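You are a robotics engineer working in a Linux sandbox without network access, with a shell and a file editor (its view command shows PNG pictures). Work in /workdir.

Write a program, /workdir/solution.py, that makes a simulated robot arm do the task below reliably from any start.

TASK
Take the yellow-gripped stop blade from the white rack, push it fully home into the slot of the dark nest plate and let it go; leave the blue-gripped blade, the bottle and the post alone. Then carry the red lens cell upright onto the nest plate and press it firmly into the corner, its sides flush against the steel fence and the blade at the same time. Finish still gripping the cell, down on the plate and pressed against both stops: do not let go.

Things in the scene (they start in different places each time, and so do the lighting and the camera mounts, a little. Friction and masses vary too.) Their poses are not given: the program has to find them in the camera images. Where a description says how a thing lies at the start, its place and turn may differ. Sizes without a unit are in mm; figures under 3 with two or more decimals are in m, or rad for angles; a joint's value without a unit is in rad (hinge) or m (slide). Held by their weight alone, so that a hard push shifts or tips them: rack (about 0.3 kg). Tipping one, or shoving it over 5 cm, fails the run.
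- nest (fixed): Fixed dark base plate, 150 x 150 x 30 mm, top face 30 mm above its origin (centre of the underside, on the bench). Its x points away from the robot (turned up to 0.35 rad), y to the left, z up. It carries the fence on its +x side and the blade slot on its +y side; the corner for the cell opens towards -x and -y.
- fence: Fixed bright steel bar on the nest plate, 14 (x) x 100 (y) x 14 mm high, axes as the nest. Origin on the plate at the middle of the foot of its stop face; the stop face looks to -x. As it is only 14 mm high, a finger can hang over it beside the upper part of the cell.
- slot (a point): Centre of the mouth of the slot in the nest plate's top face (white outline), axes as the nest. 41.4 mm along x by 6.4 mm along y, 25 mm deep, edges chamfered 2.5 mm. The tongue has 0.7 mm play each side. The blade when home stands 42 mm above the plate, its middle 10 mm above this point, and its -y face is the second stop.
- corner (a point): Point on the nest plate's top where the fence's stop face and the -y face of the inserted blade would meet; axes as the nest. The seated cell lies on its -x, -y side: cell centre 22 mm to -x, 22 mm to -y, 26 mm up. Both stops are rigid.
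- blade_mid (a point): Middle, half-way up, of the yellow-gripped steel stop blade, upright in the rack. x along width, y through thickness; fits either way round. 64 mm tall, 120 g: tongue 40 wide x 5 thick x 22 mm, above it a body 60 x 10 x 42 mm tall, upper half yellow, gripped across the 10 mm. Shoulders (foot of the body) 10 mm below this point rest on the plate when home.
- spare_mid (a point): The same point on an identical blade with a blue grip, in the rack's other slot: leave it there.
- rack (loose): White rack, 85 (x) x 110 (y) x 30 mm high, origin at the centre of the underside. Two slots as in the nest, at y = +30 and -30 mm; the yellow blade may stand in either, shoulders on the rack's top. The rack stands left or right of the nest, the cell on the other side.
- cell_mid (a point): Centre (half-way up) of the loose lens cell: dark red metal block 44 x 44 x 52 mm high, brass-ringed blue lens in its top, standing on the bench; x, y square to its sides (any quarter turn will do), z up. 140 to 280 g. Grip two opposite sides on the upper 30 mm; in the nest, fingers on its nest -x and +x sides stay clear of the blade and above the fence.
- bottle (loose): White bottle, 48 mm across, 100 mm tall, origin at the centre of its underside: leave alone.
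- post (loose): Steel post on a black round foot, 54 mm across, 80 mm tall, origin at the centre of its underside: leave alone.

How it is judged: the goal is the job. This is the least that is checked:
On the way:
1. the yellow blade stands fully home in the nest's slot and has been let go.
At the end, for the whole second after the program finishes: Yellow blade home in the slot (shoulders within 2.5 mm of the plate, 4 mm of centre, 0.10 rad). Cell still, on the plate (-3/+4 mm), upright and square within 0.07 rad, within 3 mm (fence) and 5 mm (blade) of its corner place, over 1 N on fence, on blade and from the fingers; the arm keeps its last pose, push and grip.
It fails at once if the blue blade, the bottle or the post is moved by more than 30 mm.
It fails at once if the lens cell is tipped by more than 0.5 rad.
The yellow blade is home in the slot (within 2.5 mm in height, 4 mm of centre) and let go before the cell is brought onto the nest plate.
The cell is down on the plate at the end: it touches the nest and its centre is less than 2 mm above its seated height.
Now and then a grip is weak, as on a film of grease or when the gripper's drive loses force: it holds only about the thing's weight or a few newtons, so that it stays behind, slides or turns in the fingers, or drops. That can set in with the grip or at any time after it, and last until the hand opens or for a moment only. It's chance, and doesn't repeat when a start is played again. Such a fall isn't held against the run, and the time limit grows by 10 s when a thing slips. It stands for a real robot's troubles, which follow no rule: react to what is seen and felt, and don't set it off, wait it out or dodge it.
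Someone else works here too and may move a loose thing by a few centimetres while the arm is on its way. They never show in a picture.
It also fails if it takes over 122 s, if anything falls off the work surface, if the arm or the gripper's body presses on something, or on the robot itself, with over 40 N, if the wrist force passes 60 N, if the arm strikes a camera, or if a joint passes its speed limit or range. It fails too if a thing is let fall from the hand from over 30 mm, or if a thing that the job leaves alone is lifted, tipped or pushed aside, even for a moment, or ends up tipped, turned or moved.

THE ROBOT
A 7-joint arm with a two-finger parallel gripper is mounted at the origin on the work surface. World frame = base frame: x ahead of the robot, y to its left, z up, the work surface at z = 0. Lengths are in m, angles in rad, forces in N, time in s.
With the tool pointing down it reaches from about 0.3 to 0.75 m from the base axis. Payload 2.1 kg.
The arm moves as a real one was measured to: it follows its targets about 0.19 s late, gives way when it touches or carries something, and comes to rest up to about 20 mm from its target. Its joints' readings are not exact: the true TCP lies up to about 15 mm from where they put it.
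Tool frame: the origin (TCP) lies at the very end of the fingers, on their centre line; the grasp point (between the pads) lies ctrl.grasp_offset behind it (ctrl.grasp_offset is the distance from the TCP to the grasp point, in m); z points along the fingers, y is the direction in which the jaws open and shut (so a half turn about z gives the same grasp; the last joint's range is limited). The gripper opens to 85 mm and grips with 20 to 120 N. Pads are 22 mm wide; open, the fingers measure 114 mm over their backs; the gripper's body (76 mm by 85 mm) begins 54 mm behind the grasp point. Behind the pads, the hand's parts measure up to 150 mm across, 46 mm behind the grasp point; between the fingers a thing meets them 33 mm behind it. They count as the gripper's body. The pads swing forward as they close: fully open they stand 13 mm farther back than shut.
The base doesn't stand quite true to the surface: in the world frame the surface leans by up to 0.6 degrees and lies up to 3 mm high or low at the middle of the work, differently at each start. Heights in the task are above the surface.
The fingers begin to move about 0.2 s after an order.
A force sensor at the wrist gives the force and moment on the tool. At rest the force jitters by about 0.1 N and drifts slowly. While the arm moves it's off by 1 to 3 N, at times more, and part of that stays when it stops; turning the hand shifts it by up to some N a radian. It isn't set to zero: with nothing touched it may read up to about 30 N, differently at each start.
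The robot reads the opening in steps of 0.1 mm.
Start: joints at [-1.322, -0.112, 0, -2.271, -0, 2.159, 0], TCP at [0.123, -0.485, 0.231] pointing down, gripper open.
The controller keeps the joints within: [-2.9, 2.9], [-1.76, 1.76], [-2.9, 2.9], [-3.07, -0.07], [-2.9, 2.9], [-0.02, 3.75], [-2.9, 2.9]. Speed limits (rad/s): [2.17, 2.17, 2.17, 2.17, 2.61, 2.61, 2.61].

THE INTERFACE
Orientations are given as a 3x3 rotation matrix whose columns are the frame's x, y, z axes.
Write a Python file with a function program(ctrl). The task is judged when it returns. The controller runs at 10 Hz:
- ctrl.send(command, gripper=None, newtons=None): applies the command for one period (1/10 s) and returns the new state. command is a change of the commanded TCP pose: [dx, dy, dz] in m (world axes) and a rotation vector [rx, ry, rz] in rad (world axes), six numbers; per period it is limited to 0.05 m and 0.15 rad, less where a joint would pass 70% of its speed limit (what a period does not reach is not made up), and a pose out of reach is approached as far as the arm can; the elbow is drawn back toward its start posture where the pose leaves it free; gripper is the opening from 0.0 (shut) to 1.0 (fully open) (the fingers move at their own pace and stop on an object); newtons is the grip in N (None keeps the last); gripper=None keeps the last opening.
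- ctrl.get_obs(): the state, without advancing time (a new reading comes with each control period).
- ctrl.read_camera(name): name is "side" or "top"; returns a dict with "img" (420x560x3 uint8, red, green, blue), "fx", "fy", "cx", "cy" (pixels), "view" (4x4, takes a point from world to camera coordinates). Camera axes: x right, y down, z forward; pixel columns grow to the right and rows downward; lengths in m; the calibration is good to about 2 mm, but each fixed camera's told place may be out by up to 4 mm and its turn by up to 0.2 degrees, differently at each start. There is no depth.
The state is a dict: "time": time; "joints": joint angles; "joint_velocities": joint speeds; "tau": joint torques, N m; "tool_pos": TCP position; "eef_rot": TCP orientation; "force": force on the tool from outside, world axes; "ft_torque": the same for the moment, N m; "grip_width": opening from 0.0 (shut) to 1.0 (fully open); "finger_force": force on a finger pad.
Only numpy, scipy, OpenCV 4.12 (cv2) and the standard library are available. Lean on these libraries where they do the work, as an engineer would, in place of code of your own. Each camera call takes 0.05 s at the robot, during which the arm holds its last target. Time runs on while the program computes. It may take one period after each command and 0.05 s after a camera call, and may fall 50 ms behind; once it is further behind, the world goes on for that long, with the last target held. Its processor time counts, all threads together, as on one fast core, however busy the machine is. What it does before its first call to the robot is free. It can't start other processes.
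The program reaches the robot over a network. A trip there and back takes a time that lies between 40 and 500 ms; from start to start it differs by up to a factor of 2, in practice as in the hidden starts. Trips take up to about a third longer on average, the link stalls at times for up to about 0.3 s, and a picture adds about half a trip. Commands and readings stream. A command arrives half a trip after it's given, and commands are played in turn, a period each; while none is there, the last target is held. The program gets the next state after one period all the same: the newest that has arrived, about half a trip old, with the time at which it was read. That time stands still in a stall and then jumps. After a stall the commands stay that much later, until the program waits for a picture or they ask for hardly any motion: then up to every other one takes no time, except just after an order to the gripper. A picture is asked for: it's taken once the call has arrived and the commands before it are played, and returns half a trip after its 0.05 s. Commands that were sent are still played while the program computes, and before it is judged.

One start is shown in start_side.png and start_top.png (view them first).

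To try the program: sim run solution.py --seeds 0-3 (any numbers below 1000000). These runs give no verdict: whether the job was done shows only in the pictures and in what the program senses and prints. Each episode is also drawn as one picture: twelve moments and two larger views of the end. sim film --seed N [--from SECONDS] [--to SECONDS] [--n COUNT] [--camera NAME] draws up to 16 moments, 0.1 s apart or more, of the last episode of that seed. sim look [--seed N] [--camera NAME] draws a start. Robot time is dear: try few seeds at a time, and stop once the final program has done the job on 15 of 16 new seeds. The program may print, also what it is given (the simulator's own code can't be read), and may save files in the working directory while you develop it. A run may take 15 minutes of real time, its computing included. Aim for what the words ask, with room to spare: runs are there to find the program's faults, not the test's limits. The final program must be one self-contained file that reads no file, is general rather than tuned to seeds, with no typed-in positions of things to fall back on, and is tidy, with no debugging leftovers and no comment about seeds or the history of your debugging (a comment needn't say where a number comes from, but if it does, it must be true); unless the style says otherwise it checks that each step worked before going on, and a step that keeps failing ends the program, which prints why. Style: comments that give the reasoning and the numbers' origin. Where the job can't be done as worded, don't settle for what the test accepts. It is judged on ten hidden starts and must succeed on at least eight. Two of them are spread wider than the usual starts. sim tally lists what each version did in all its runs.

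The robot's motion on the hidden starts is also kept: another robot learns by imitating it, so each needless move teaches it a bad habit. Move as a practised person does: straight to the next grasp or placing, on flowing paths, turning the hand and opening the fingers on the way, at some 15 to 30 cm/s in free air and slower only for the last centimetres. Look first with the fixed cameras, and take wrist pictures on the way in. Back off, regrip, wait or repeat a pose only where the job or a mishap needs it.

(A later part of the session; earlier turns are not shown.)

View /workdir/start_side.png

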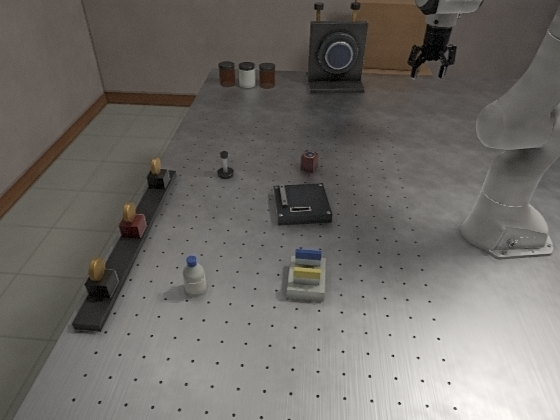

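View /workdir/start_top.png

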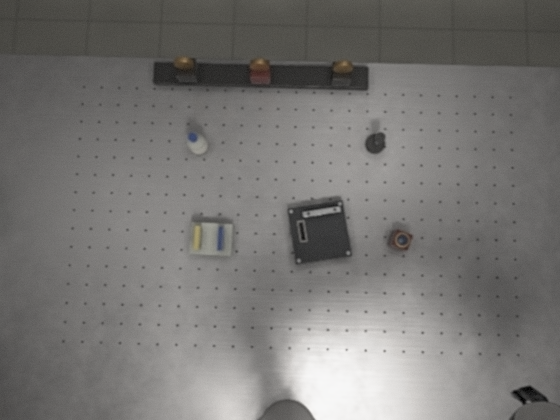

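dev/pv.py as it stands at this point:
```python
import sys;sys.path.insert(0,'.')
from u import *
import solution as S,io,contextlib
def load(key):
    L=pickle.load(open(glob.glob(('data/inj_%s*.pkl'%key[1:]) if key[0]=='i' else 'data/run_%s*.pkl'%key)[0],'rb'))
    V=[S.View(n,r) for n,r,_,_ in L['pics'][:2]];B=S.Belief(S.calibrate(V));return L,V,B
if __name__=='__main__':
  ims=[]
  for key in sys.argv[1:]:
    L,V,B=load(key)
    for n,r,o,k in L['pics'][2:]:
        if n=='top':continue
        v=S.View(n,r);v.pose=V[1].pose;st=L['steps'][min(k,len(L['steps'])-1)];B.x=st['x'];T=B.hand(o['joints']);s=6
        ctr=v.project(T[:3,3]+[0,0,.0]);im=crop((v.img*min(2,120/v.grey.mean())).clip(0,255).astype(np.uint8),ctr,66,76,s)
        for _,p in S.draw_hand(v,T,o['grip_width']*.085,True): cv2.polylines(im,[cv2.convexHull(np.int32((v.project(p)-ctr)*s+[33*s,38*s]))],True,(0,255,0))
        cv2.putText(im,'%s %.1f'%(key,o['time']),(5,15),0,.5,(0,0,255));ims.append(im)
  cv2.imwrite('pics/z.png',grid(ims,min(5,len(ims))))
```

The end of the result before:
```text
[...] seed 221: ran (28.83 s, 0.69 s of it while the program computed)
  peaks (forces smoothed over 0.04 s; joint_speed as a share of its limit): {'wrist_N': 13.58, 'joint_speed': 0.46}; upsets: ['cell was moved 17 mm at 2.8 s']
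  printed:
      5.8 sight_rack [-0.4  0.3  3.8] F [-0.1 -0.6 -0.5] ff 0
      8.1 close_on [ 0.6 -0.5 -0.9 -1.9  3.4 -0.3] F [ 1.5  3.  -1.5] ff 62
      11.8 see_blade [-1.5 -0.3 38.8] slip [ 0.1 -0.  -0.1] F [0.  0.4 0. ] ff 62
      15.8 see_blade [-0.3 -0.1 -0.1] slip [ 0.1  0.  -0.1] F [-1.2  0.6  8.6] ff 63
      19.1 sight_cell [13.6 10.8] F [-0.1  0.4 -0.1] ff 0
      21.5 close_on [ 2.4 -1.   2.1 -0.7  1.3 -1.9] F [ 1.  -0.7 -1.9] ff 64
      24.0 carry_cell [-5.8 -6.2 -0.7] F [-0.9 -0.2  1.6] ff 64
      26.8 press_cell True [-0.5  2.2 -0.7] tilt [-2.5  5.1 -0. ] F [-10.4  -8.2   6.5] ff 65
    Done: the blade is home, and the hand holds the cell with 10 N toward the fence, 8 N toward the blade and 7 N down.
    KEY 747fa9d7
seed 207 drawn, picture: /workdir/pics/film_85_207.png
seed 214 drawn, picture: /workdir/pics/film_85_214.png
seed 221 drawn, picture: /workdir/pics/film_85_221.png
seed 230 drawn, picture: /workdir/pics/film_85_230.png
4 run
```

```bash
cd /workdir && cat > dev/pr.py <<'E'
from pv import *
np.set_printoptions(precision=1,suppress=True,linewidth=220)
for key in sys.argv[3:]:
  L,V,B=load(key);nest=S.find_nest(V);print(key)
  for s in L['steps']:
    o=s['obs']
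    if not float(sys.argv[1])<=o['time']<=float(sys.argv[2]): continue
    B.x=s['x'];B.grasp=s['grasp'];T=S.inv(nest)@B.held(o['joints']);R=S.inv(nest)@B.held(s['q']);A=nest[:3,:3].T
    print('%.1f'%o['time'],'ref',(R[:3,3]-(*S.SEAT,0))*1e3,'is',(T[:3,3]-(*S.SEAT,0))*1e3,'tilt',S.between(R,T)[3:]*1e3,'push',A@s['push'],'F',-A@(o['force']-s['zero']),'trim',A@s['trim'][:3]*1e3,'ff %.0f'%o['finger_force'])
E
python3 dev/pr.py 20.5 29.2 822a;python3 dev/pr.py 21.8 26 989e
```

```text
822a
20.6 ref [-5.5 36.2 66.2] is [ 0.7 84.7 67.6] tilt [  -1.8    0.4 -505.3] push [0. 0. 0.] F [0.2 0.9 1.1] trim [-1.1  0.4 -0.1] ff 56
20.7 ref [-6.7 25.9 66.2] is [-1.3 71.  65.4] tilt [  -2.9    3.2 -481.6] push [0. 0. 0.] F [-0.4 -0.2  0.5] trim [-1.1  0.4 -0.1] ff 56
20.8 ref [-7.9 15.7 66.2] is [-2.4 61.6 64.7] tilt [  -3.1    4.2 -490.3] push [0. 0. 0.] F [-0.9  0.4  0.6] trim [-1.1  0.4 -0.1] ff 56
20.8 ref [-9.1  5.8 65.9] is [-2.4 61.6 64.7] tilt [  -3.3    4.1 -587.8] push [0. 0. 0.] F [-0.7  0.3  0.5] trim [-1.1  0.4 -0.1] ff 56
20.8 ref [-10.1  -2.9  64.4] is [-2.4 61.6 64.7] tilt [  -3.4    3.9 -675.4] push [0. 0. 0.] F [-0.5  0.2  0.3] trim [-1.1  0.4 -0.1] ff 56
21.1 ref [-10.6  -9.3  60.7] is [-6.5 31.4 65.3] tilt [  -1.4    5.3 -445. ] push [0. 0. 0.] F [-0.8  0.5  0.1] trim [-1.1  0.4 -0.1] ff 56
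21.2 ref [-10.6 -12.7  54.2] is [-7.9 22.2 65.5] tilt [  -0.5    5.6 -398.9] push [0. 0. 0.] F [-0.1 -0.1  0.8] trim [-1.1  0.4 -0.1] ff 56
21.2 ref [-10.  -13.4  45.1] is [-8.8 16.7 65.6] tilt [  -0.     5.8 -374.6] push [0. 0. 0.] F [ 0.2 -0.3  0.3] trim [-1.1  0.4 -0.1] ff 56
21.4 ref [ -9.2 -12.2  34.5] is [-10.7   3.9  65.3] tilt [   0.8    5.6 -246.5] push [0. 0. 0.] F [ 0.2 -0.7 -0.5] trim [-1.1  0.4 -0.1] ff 56
21.5 ref [ -8.3 -10.5  24. ] is [-11.5  -2.1  64.4] tilt [   1.3    5.1 -184.6] push [0. 0. 0.] F [-0.7  0.2 -0.4] trim [-1.1  0.4 -0.1] ff 56
21.6 ref [-7.5 -9.  15.1] is [-12.6 -10.3  61.7] tilt [   1.5    3.3 -102.6] push [0. 0. 0.] F [-0.2  0.5 -0.6] trim [-1.1  0.4 -0.1] ff 56
21.7 ref [-6.9 -7.8  8.2] is [-13.2 -14.   57. ] tilt [  2.9   1.2 -54.4] push [0. 0. 0.] F [ 0.4 -0.3 -0.1] trim [-1.1  0.4 -0.1] ff 56
21.8 ref [-6.5 -7.   3.3] is [-13.3 -14.5  51.7] tilt [  3.6  -0.3 -30.9] push [0. 0. 0.] F [-0.3 -0.5 -0.9] trim [-1.1  0.4 -0.1] ff 56
21.9 ref [-6.2 -6.5  0.2] is [-13.1 -14.   41.6] tilt [  3.3  -1.4 -13.8] push [0. 0. 0.] F [-0.1  0.1 -0.1] trim [-1.1  0.4 -0.1] ff 56
22.0 ref [-6.1 -6.2 -1.7] is [-12.6 -12.5  30.9] tilt [  2.   -0.8 -10.1] push [0. 0. 0.] F [-0.5 -0.5  0.6] trim [-1.1  0.4 -0.1] ff 56
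22.1 ref [-6.  -6.1 -2.6] is [-12.3 -10.   18.5] tilt [ 0.8  1.  -8. ] push [0. 0. 0.] F [-0.4 -0.1  0.8] trim [-1.   0.3 -0.1] ff 56
22.2 ref [-6.  -6.  -2.9] is [-12.5  -8.2  10.1] tilt [ 0.2  2.9 -6.9] push [0. 0. 0.] F [ 0.5 -0.   1. ] trim [-0.8  0.3 -0.1] ff 56
22.3 ref [-6. -6. -3.] is [-12.4  -6.7   3. ] tilt [-0.4  5.4 -5.9] push [0. 0. 0.] F [ 0.2 -0.7  0.8] trim [-0.6  0.2 -0.1] ff 56
22.4 ref [-6. -6. -3.] is [-11.4  -6.2   0. ] tilt [-1.1  6.6 -4.6] push [0. 0. 0.] F [  6.    1.5 -20.1] trim [-0.6  0.2 -0.1] ff 59
22.5 ref [-5.9 -5.9 -3. ] is [-8.2 -6.3  0.5] tilt [-1.5  3.2 -4.4] push [ 0.  0. -2.] F [-0.1 -0.3 -0.8] trim [-0.6  0.2 -0.1] ff 56
22.6 ref [-5.6 -5.6 -2.9] is [-7.3 -6.4  0.4] tilt [-1.5  2.6 -4.5] push [ 0.  0. -2.] F [ 0.  -0.2 -1.4] trim [-0.6  0.2 -0.1] ff 57
22.7 ref [-4.9 -4.7 -2.7] is [-7.1 -6.4  0.3] tilt [-1.2  2.5 -4.6] push [ 0.  0. -2.] F [ 0.5  0.  -2.8] trim [-0.6  0.2 -0.1] ff 57
22.7 ref [-3.7 -3.4 -2.3] is [-7.1 -6.3  0.3] tilt [-1.   2.5 -4.7] push [ 0.  0. -2.] F [ 0.5  0.1 -3.1] trim [-0.6  0.2 -0.1] ff 57
22.9 ref [-2.2 -1.7 -1.9] is [-7.2 -6.4  0.2] tilt [-0.3  2.8 -5.3] push [ 0.  0. -2.] F [ 0.8  0.  -6.4] trim [-0.6  0.2 -0.1] ff 57
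23.0 ref [-0.8 -0.1 -1.5] is [-7.2 -6.4  0.1] tilt [-0.1  2.8 -5.5] push [ 0.  0. -2.] F [ 1.   0.  -7.2] trim [-0.6  0.2 -0.1] ff 57
23.0 ref [ 0.2  1.1 -1.2] is [-7.1 -6.4  0.2] tilt [ 0.1  2.8 -5.5] push [ 0.  0. -2.] F [ 1.   0.3 -7.3] trim [-0.6  0.2 -0.1] ff 57
23.2 ref [ 0.7  1.7 -1.1] is [-7.1 -6.2  0.2] tilt [ 0.1  3.7 -4.4] push [ 0.  0. -2.] F [ 1.1  1.  -6.6] trim [-0.6  0.2 -0.1] ff 57
23.3 ref [ 1.  2. -1.] is [-6.9 -5.8  0.1] tilt [-0.   6.  -2.6] push [ 0.  0. -2.] F [ 1.6  1.6 -6.7] trim [-0.6  0.2 -0.1] ff 57
23.4 ref [ 1.  2. -1.] is [-6.9 -4.6  0.1] tilt [-0.4  9.1 -2.1] push [ 0.  0. -2.] F [ 2.2  2.  -6.9] trim [-0.6  0.2 -0.1] ff 57
23.5 ref [ 1.  2. -1.] is [-6.9 -2.7  0.1] tilt [-0.7 11.9 -2.5] push [ 0.8  2.5 -2. ] F [ 2.5  2.2 -6.6] trim [-0.6  0.2 -0.1] ff 56
23.6 ref [ 1.  2. -1.] is [-6.9 -1.4  0.1] tilt [-0.7 13.4 -2.8] push [ 1.5  5.  -2. ] F [ 2.7  2.1 -6.8] trim [-0.6  0.2 -0.1] ff 56
23.7 ref [ 1.  2. -1.] is [-6.9 -0.8  0.1] tilt [-0.5 14.4 -3.4] push [ 2.2  7.5 -2. ] F [ 3.   1.5 -6.7] trim [-0.6  0.2 -0.1] ff 56
23.8 ref [ 1.  2. -1.] is [-6.9 -0.9  0. ] tilt [-0.2 15.  -3.8] push [ 3. 10. -2.] F [ 3.2  1.1 -6.8] trim [-0.6  0.2 -0.1] ff 56
23.9 ref [ 1.  2. -1.] is [-6.8 -0.6  0.1] tilt [ 0.2 15.  -3.6] push [ 3. 10. -2.] F [ 4.1  2.4 -6.9] trim [-0.6  0.2 -0.1] ff 56
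24.0 ref [ 1.  2. -1.] is [-6.7  0.2  0.1] tilt [ 0.5 14.9 -3.9] push [ 3. 10. -2.] F [ 5.5  4.7 -8.5] trim [-0.6  0.2 -0.1] ff 56
24.1 ref [ 1.  2. -1.] is [-6.5  0.8  0.3] tilt [ 0.8 15.2 -5.5] push [ 4.8 10.  -2.5] F [ 6.1  7.1 -8.4] trim [-0.6  0.2 -0.1] ff 55
24.2 ref [ 1.  2. -1.] is [-6.4  1.3  0.5] tilt [ 1.1 15.4 -6.6] push [ 6.5 10.  -3. ] F [ 6.8  9.  -9.3] trim [-0.6  0.2 -0.1] ff 55
24.3 ref [ 1.  2. -1.] is [-6.2  1.7  0.6] tilt [ 1.4 15.7 -8. ] push [ 8.2 10.  -3.5] F [ 6.8  9.8 -8.9] trim [-0.6  0.2 -0.1] ff 55
24.4 ref [ 1.  2. -1.] is [-6.2  1.7  0.6] tilt [ 1.5 15.7 -8.2] push [10. 10. -4.] F [ 7.   9.7 -9. ] trim [-0.6  0.2 -0.1] ff 55
24.4 ref [ 1.  2. -1.] is [-6.2  1.7  0.6] tilt [ 1.6 15.7 -8.2] push [10. 10. -4.] F [ 7.2  9.6 -8.7] trim [-0.6  0.2 -0.1] ff 55
24.6 ref [ 1.  2. -1.] is [-6.   1.8  0.7] tilt [ 1.6 15.4 -8.3] push [10. 10. -4.] F [ 8.9  9.4 -8.3] trim [-0.6  0.2 -0.1] ff 55
24.7 ref [ 1.  2. -1.] is [-5.9  1.8  0.8] tilt [ 1.5 15.2 -8.7] push [10. 10. -4.] F [10.4  9.5 -8.7] trim [-0.6  0.2 -0.1] ff 54
24.8 ref [ 1.  2. -1.] is [-5.7  1.8  0.8] tilt [ 1.3 15.  -9.5] push [10. 10. -4.] F [12.2  9.4 -9.4] trim [-0.6  0.2 -0.1] ff 54
24.9 ref [ 1.  2. -1.] is [-5.6  1.9  0.8] tilt [  1.3  15.  -10. ] push [10. 10. -4.] F [12.7  9.2 -9.6] trim [-0.6  0.2 -0.1] ff 54
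24.9 ref [ 1.  2. -1.] is [-5.7  1.9  0.8] tilt [  1.2  15.  -10.2] push [10. 10. -4.] F [12.8  9.2 -9.7] trim [-0.6  0.2 -0.1] ff 54
25.1 ref [ 1.  2. -1.] is [-5.6  1.9  0.8] tilt [  1.2  15.  -10.2] push [10. 10. -4.] F [12.8  9.2 -9.9] trim [-0.6  0.2 -0.1] ff 54
25.2 ref [-5.6  1.9  0.8] is [-5.6  1.9  0.8] tilt [-0.  0. -0.] push [0. 0. 0.] F [12.9  9.2 -9.9] trim [-0.6  0.2 -0.1] ff 54
25.3 ref [-5.6  1.9  0.8] is [-5.6  1.9  0.8] tilt [-0. -0.  0.] push [0. 0. 0.] F [12.9  9.2 -9.9] trim [-0.6  0.2 -0.1] ff 54
25.4 ref [-5.6  1.9  0.8] is [-5.6  1.9  0.8] tilt [-0.  0.  0.] push [0. 0. 0.] F [ 12.9   9.3 -10. ] trim [-0.6  0.2 -0.1] ff 54
25.5 ref [-5.6  1.9  0.8] is [-5.6  1.9  0.8] tilt [-0.  0.  0.] push [0. 0. 0.] F [ 12.8   9.2 -10.1] trim [-0.6  0.2 -0.1] ff 54
25.6 ref [-5.6  1.9  0.8] is [-6.3  1.3  0.7] tilt [ 0.   2.  -1.7] push [0. 0. 0.] F [ 4.1  3.4 -3.8] trim [-0.6  0.2 -0.1] ff 55
25.7 ref [-5.6  1.9  0.8] is [-7.5 -0.3  0.1] tilt [ 0.2  4.9 -5.6] push [0. 0. 0.] F [ 0.1  0.1 -2.3] trim [-0.6  0.2 -0.1] ff 57
25.8 ref [-5.6  1.9  0.8] is [-7.7 -0.1  0.1] tilt [ 0.5  5.3 -5.2] push [0. 0. 0.] F [ 0.5 -0.1 -2.5] trim [-0.6  0.2 -0.1] ff 0
25.9 ref [-5.5  1.8  0.8] is [-7.5  0.8  0.3] tilt [ 0.8  5.  -3.7] push [0. 0. 0.] F [-0.3 -0.6 -2.8] trim [-0.4  0.4 -0.1] ff 0
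26.0 ref [-5.   1.5  0.6] is [-7.1  1.9  0.9] tilt [ 1.2  5.2 -2.5] push [0. 0. 0.] F [-0.  -0.4 -2.9] trim [-0.3  0.4 -0.1] ff 0
26.0 ref [-4.   1.   0.3] is [-7.  2.  1.] tilt [ 1.3  7.7 -4.1] push [0. 0. 0.] F [-0.  -0.1 -3. ] trim [-0.2  0.4 -0.1] ff 0
26.2 ref [-2.6  0.3 -0.1] is [-6.9  2.1  1.2] tilt [ 1.6 10.8 -6.5] push [0. 0. 0.] F [ 0.1 -0.1 -2.9] trim [-0.1  0.4 -0.1] ff 0
26.3 ref [-1.3 -0.4 -0.4] is [-6.9  2.   1.2] tilt [ 1.8 14.2 -9. ] push [0. 0. 0.] F [ 0.1 -0.1 -2.9] trim [-0.   0.3 -0.1] ff 0
26.4 ref [-0.5 -0.8 -0.7] is [-6.9  1.6  1.2] tilt [ 1.  16.5 -9.3] push [0. 0. 0.] F [-0.1 -0.1 -2.8] trim [ 0.   0.3 -0.1] ff 0
26.5 ref [-0.1 -1.  -0.8] is [-6.5  1.4  1.3] tilt [ 0.8 16.1 -9.6] push [0. 0. 0.] F [ 0.1 -0.1 -2.8] trim [ 0.1  0.3 -0.2] ff 0
26.6 ref [ 0.  -1.1 -0.8] is [-5.4  1.   1.3] tilt [ 0.8 13.4 -8. ] push [0. 0. 0.] F [ 0.1 -0.3 -3.1] trim [ 0.2  0.3 -0.2] ff 0
26.7 ref [ 0.  -1.1 -0.8] is [-3.8  0.3  1.1] tilt [ 0.7  9.5 -5.5] push [0. 0. 0.] F [-0.   0.2 -2.8] trim [ 0.2  0.3 -0.2] ff 0
26.8 ref [ 0.  -1.1 -0.8] is [-2.9 -0.2  0.9] tilt [ 0.7  7.5 -4.2] push [0. 0. 0.] F [-0.   0.2 -2.9] trim [ 0.2  0.3 -0.2] ff 0
26.9 ref [ 0.  -1.1 -0.8] is [-2.2 -0.8  0.1] tilt [ 0.6  6.3 -1.9] push [0. 0. 0.] F [ 0.6 -0.2 -3.5] trim [ 0.2  0.3 -0.3] ff 0
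27.0 ref [ 0.  -1.1 -0.8] is [-2.2 -0.9 -0.1] tilt [ 0.6  6.1 -1.2] push [0. 0. 0.] F [ 0.6 -0.3 -3.7] trim [ 0.2  0.3 -0.3] ff 0
27.1 ref [ 0.  -1.1 -0.8] is [-2.1 -1.  -0.2] tilt [ 0.6  5.7 -0.6] push [0. 0. 0.] F [-0.   0.1  0.3] trim [ 0.2  0.3 -0.3] ff 0
27.2 ref [ 0.  -1.1 -0.8] is [-2.  -0.9 -0.1] tilt [ 0.6  5.4 -0.3] push [0. 0. 0.] F [-0.   0.1  0.3] trim [ 0.2  0.3 -0.3] ff 0
27.3 ref [ 0.  -1.1 -0.8] is [-1.9 -0.9 -0.1] tilt [ 0.5  5.3 -0.2] push [0. 0. 0.] F [0.  0.  0.2] trim [ 0.2  0.3 -0.3] ff 0
27.4 ref [ 0.  -1.1 -0.8] is [-1.9 -0.9 -0.2] tilt [ 0.5  5.3 -0.1] push [0. 0. 0.] F [-0.  -0.   0.2] trim [ 0.2  0.3 -0.3] ff 0
27.5 ref [ 0.  -1.1 -0.8] is [-1.9 -0.9 -0.2] tilt [0.5 5.3 0. ] push [0. 0. 0.] F [ 0.1 -0.   0.1] trim [ 0.2  0.3 -0.3] ff 0
27.6 ref [ 0.  -1.1 -0.8] is [-1.9 -0.9 -0.1] tilt [0.5 5.3 0.2] push [0. 0. 0.] F [ 0.7 -0.4 -0. ] trim [ 0.2  0.3 -0.3] ff 1
27.7 ref [ 0.  -1.1 -0.8] is [-2.3 -0.7  0.7] tilt [0.6 6.2 0.5] push [0. 0. 0.] F [ 2.6 -0.3  2.1] trim [ 0.2  0.3 -0.3] ff 64
27.8 ref [ 0.  -0.3 -1.5] is [-2.3 -0.2 -0.5] tilt [0.6 6.5 0.3] push [ 0.  0. -2.] F [ 3.9 -0.3 -6.2] trim [ 0.2  0.3 -0.3] ff 65
27.9 ref [ 0.2  0.  -1.4] is [-2.3 -0.2 -0.5] tilt [0.5 6.5 0.2] push [ 0.  0. -2.] F [ 3.9 -0.2 -5.1] trim [ 0.2  0.3 -0.3] ff 65
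28.0 ref [ 0.4  0.5 -1.3] is [-2.3 -0.2 -0.5] tilt [0.4 6.5 0.2] push [ 0.  0. -2.] F [ 3.9 -0.2 -5. ] trim [ 0.2  0.3 -0.3] ff 65
28.0 ref [ 0.6  1.1 -1.2] is [-2.3 -0.2 -0.5] tilt [0.3 6.5 0.2] push [ 0.  0. -2.] F [ 4.  -0.2 -5. ] trim [ 0.2  0.3 -0.3] ff 65
28.2 ref [ 0.8  1.6 -1.1] is [-2.3 -0.2 -0.5] tilt [0.2 6.5 0.2] push [ 0.  0. -2.] F [ 4.  -0.  -5.1] trim [ 0.2  0.3 -0.3] ff 65
28.3 ref [ 1.   1.9 -1. ] is [-2.3 -0.2 -0.5] tilt [0.1 6.5 0.2] push [ 0.  0. -2.] F [ 4. -0. -5.] trim [ 0.2  0.3 -0.3] ff 65
28.4 ref [ 1.  2. -1.] is [-2.3 -0.1 -0.5] tilt [0.1 6.5 0. ] push [ 0.  0. -2.] F [ 4.   0.4 -5.1] trim [ 0.2  0.3 -0.3] ff 65
28.5 ref [ 1.  2. -1.] is [-2.4 -0.1 -0.5] tilt [-0.3  6.8 -0.2] push [ 0.8  2.5 -2. ] F [ 2.2  1.2 -4. ] trim [ 0.2  0.3 -0.3] ff 65
28.6 ref [ 1.  2. -1.] is [-2.4 -0.1 -0.5] tilt [-0.5  7.  -0.4] push [ 1.5  5.  -2. ] F [ 1.   1.7 -3.2] trim [ 0.2  0.3 -0.3] ff 64
28.7 ref [ 1.  2. -1.] is [-2.4  0.1 -0.5] tilt [-0.5  7.4 -0.7] push [ 2.2  7.5 -2. ] F [ 0.8  1.6 -2.1] trim [ 0.2  0.3 -0.3] ff 64
28.8 ref [ 1.  2. -1.] is [-2.4  1.  -0.5] tilt [-0.3  7.5 -0.6] push [ 3. 10. -2.] F [ 1.4  2.  -2.1] trim [ 0.2  0.3 -0.3] ff 64
28.9 ref [ 1.  2. -1.] is [-2.4  3.3 -0.5] tilt [0.4 7.7 0.1] push [ 3. 10. -2.] F [ 2.2  2.1 -2.5] trim [ 0.2  0.3 -0.3] ff 64
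29.0 ref [ 1.  2. -1.] is [-2.4  5.9 -0.5] tilt [1.1 7.9 1. ] push [ 3. 10. -2.] F [ 2.9  2.4 -3.1] trim [ 0.2  0.3 -0.3] ff 64
29.1 ref [ 1.  2. -1.] is [-2.3  6.5 -0.4] tilt [0.6 8.4 0.9] push [ 4.8 10.  -2.5] F [ 3.8  7.2 -2.4] trim [ 0.2  0.3 -0.3] ff 64
29.2 ref [-2.3  6.5 -0.4] is [-2.3  6.5 -0.4] tilt [ 0. -0.  0.] push [0. 0. 0.] F [ 4.   7.7 -2.3] trim [ 0.2  0.3 -0.3] ff 64
989e
21.8 ref [-11. -10.  51.] is [-21.2  70.4  67.8] tilt [   4.9   -0.8 -164.4] push [0. 0. 0.] F [ 0.4 -0.1  1.3] trim [-0.4  0.4  0.6] ff 64
21.9 ref [ -9.9 -12.6  41.2] is [-20.5  44.   67.7] tilt [   5.2   -1.5 -122.9] push [0. 0. 0.] F [0.2 0.8 0.2] trim [-0.4  0.4  0.6] ff 64
22.0 ref [ -8.9 -11.7  30.4] is [-19.1  19.9  66.4] tilt [  4.4  -4.6 -81.3] push [0. 0. 0.] F [ 0.3  1.2 -0.8] trim [-0.4  0.4  0.6] ff 64
22.1 ref [-8.  -9.9 20.5] is [-18.1   2.7  63.2] tilt [  4.6  -5.4 -49.9] push [0. 0. 0.] F [-0.7  0.8 -0.7] trim [-0.4  0.4  0.6] ff 64
22.2 ref [-7.2 -8.5 12.3] is [-17.6  -6.   59.4] tilt [  5.5  -3.9 -32.8] push [0. 0. 0.] F [-0.  -0.1 -0.3] trim [-0.4  0.4  0.6] ff 64
22.3 ref [-6.7 -7.4  6.1] is [-15.6 -14.   48.8] tilt [  4.8  -2.4 -13.6] push [0. 0. 0.] F [-0.7  0.2  0.2] trim [-0.4  0.4  0.6] ff 64
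22.4 ref [-6.4 -6.8  1.9] is [-13.9 -13.1  36.6] tilt [ 3.9 -0.8 -7.4] push [0. 0. 0.] F [-0.1 -0.3  0.4] trim [-0.4  0.4  0.6] ff 64
22.5 ref [-6.2 -6.3 -0.8] is [-12.   -8.9  23.3] tilt [ 4.   1.6 -2.5] push [0. 0. 0.] F [-0.1 -0.4  0.6] trim [-0.4  0.4  0.6] ff 64
22.6 ref [-6.1 -6.1 -2.2] is [-10.9  -6.   14.2] tilt [4.1 3.1 0.4] push [0. 0. 0.] F [ 0.2 -0.7  0.5] trim [-0.4  0.4  0.6] ff 64
22.7 ref [-6.  -6.  -2.9] is [-10.5  -4.3   5.9] tilt [3.4 5.  2.2] push [0. 0. 0.] F [ 0.1 -0.8 -0.1] trim [-0.4  0.4  0.6] ff 64
22.8 ref [-6. -6. -3.] is [-10.7  -4.1   1.1] tilt [2.6 6.2 2.7] push [0. 0. 0.] F [ 0.  -0.2  0. ] trim [-0.2  0.4  0.6] ff 64
22.9 ref [-6. -6. -3.] is [-10.   -4.7  -0.5] tilt [1.2 4.3 2.5] push [0. 0. 0.] F [ 0.7 -0.2 -0.5] trim [-0.2  0.4  0.6] ff 64
23.0 ref [-6. -6. -3.] is [-9.9 -4.7 -0.7] tilt [1.9 3.6 2. ] push [0. 0. 0.] F [ 1.1 -0.2 -4.1] trim [-0.2  0.4  0.6] ff 64
23.1 ref [-5.9 -5.9 -3. ] is [-9.7 -4.8 -0.7] tilt [2.8 2.7 1.4] push [ 0.  0. -2.] F [ 1.1 -0.4 -4. ] trim [-0.2  0.4  0.6] ff 65
23.2 ref [-5.6 -5.6 -2.9] is [-9.6 -4.8 -0.7] tilt [3.1 2.6 1.2] push [ 0.  0. -2.] F [ 1.  -0.3 -5.3] trim [-0.2  0.4  0.6] ff 65
23.3 ref [-4.9 -4.7 -2.7] is [-9.5 -4.8 -0.7] tilt [3.2 2.6 0.9] push [ 0.  0. -2.] F [ 1.2 -0.2 -6.3] trim [-0.2  0.4  0.6] ff 65
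23.4 ref [-3.7 -3.4 -2.3] is [-9.5 -4.8 -0.8] tilt [3.1 2.8 0.8] push [ 0.  0. -2.] F [ 1.6 -0.6 -8.8] trim [-0.2  0.4  0.6] ff 65
23.5 ref [-2.2 -1.7 -1.9] is [-9.4 -4.8 -0.8] tilt [3.  2.8 0.7] push [ 0.  0. -2.] F [ 1.5 -0.3 -7.4] trim [-0.2  0.4  0.6] ff 65
23.6 ref [-0.8 -0.1 -1.5] is [-9.1 -4.7 -0.7] tilt [2.8 2.7 0.9] push [ 0.  0. -2.] F [ 1.1  0.1 -5.3] trim [-0.2  0.4  0.6] ff 65
23.7 ref [ 0.2  1.1 -1.2] is [-8.8 -4.6 -0.7] tilt [2.7 2.6 1. ] push [ 0.  0. -2.] F [ 1.2  0.2 -5.5] trim [-0.2  0.4  0.6] ff 65
23.8 ref [ 0.7  1.7 -1.1] is [-7.7 -3.9 -0.7] tilt [2.9 3.7 1.1] push [ 0.  0. -2.] F [ 0.8  0.4 -5.2] trim [-0.2  0.4  0.6] ff 64
23.9 ref [ 1.  2. -1.] is [-5.8 -2.2 -0.8] tilt [3.1 5.4 1.2] push [ 0.  0. -2.] F [ 0.8  0.4 -4.8] trim [-0.2  0.4  0.6] ff 64
24.0 ref [ 1.  2. -1.] is [-4.3 -0.7 -0.8] tilt [2.9 5.6 1.4] push [ 0.  0. -2.] F [ 0.9  0.5 -4.8] trim [-0.2  0.4  0.6] ff 64
24.1 ref [ 1.  2. -1.] is [-2.7  1.1 -0.8] tilt [3.2 5.5 1.6] push [ 0.8  2.5 -2. ] F [ 0.8  0.2 -5. ] trim [-0.2  0.4  0.6] ff 64
24.2 ref [ 1.  2. -1.] is [-2.7  1.5 -0.8] tilt [3.1 7.2 0.7] push [ 1.5  5.  -2. ] F [ 1.3  0.3 -4.7] trim [-0.2  0.4  0.6] ff 64
24.3 ref [ 1.  2. -1.] is [-2.7  1.5 -0.8] tilt [3.3 7.4 0.7] push [ 2.2  7.5 -2. ] F [ 1.2  0.3 -4.7] trim [-0.2  0.4  0.6] ff 64
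24.4 ref [ 1.  2. -1.] is [-2.7  2.  -0.8] tilt [4.4 7.8 0.2] push [ 3. 10. -2.] F [ 2.4  1.4 -6.1] trim [-0.2  0.4  0.6] ff 64
24.5 ref [ 1.  2. -1.] is [-2.6  3.3 -0.9] tilt [ 6.4  9.3 -0.7] push [ 3. 10. -2.] F [ 4.5  1.8 -8.7] trim [-0.2  0.4  0.6] ff 65
24.6 ref [ 1.  2. -1.] is [-2.6  4.8 -0.8] tilt [ 8.  11.7 -2.3] push [ 3. 10. -2.] F [ 5.1  4.7 -8.3] trim [-0.2  0.4  0.6] ff 65
24.7 ref [ 1.  2. -1.] is [-2.5  5.  -0.9] tilt [ 8.2 11.9 -2.3] push [ 4.8 10.  -2.5] F [ 7.   7.3 -9.9] trim [-0.2  0.4  0.6] ff 65
24.8 ref [ 1.  2. -1.] is [-2.5  5.  -0.9] tilt [ 8.4 12.  -2.3] push [ 6.5 10.  -3. ] F [ 7.1  7.6 -9.8] trim [-0.2  0.4  0.6] ff 65
24.9 ref [ 1.  2. -1.] is [-2.5  5.  -0.9] tilt [ 8.5 12.  -2.3] push [ 8.2 10.  -3.5] F [ 7.   7.8 -9.7] trim [-0.2  0.4  0.6] ff 65
25.0 ref [ 1.  2. -1.] is [-2.5  5.  -0.9] tilt [ 8.5 11.9 -2.3] push [10. 10. -4.] F [ 7.5  7.7 -9.6] trim [-0.2  0.4  0.6] ff 65
25.1 ref [ 1.  2. -1.] is [-2.4  5.  -0.8] tilt [ 8.2 11.9 -2.3] push [10. 10. -4.] F [ 9.1  7.8 -9.8] trim [-0.2  0.4  0.6] ff 65
25.2 ref [ 1.  2. -1.] is [-2.3  5.  -0.8] tilt [ 7.9 11.9 -2.4] push [10. 10. -4.] F [ 10.7   8.  -10. ] trim [-0.2  0.4  0.6] ff 65
25.3 ref [ 1.  2. -1.] is [-2.2  5.  -0.7] tilt [ 7.6 11.9 -2.4] push [10. 10. -4.] F [ 12.1   7.9 -10.1] trim [-0.2  0.4  0.6] ff 65
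25.4 ref [ 1.  2. -1.] is [-2.2  5.  -0.7] tilt [ 7.3 12.  -2.4] push [10. 10. -4.] F [ 13.    7.9 -10.8] trim [-0.2  0.4  0.6] ff 65
25.5 ref [ 1.  2. -1.] is [-2.2  5.  -0.7] tilt [ 7.3 12.1 -2.4] push [10. 10. -4.] F [ 13.4   7.6 -11.3] trim [-0.2  0.4  0.6] ff 65
25.6 ref [ 1.  2. -1.] is [-2.2  5.  -0.7] tilt [ 7.3 12.1 -2.4] push [10. 10. -4.] F [ 13.3   7.7 -11.4] trim [-0.2  0.4  0.6] ff 65
```

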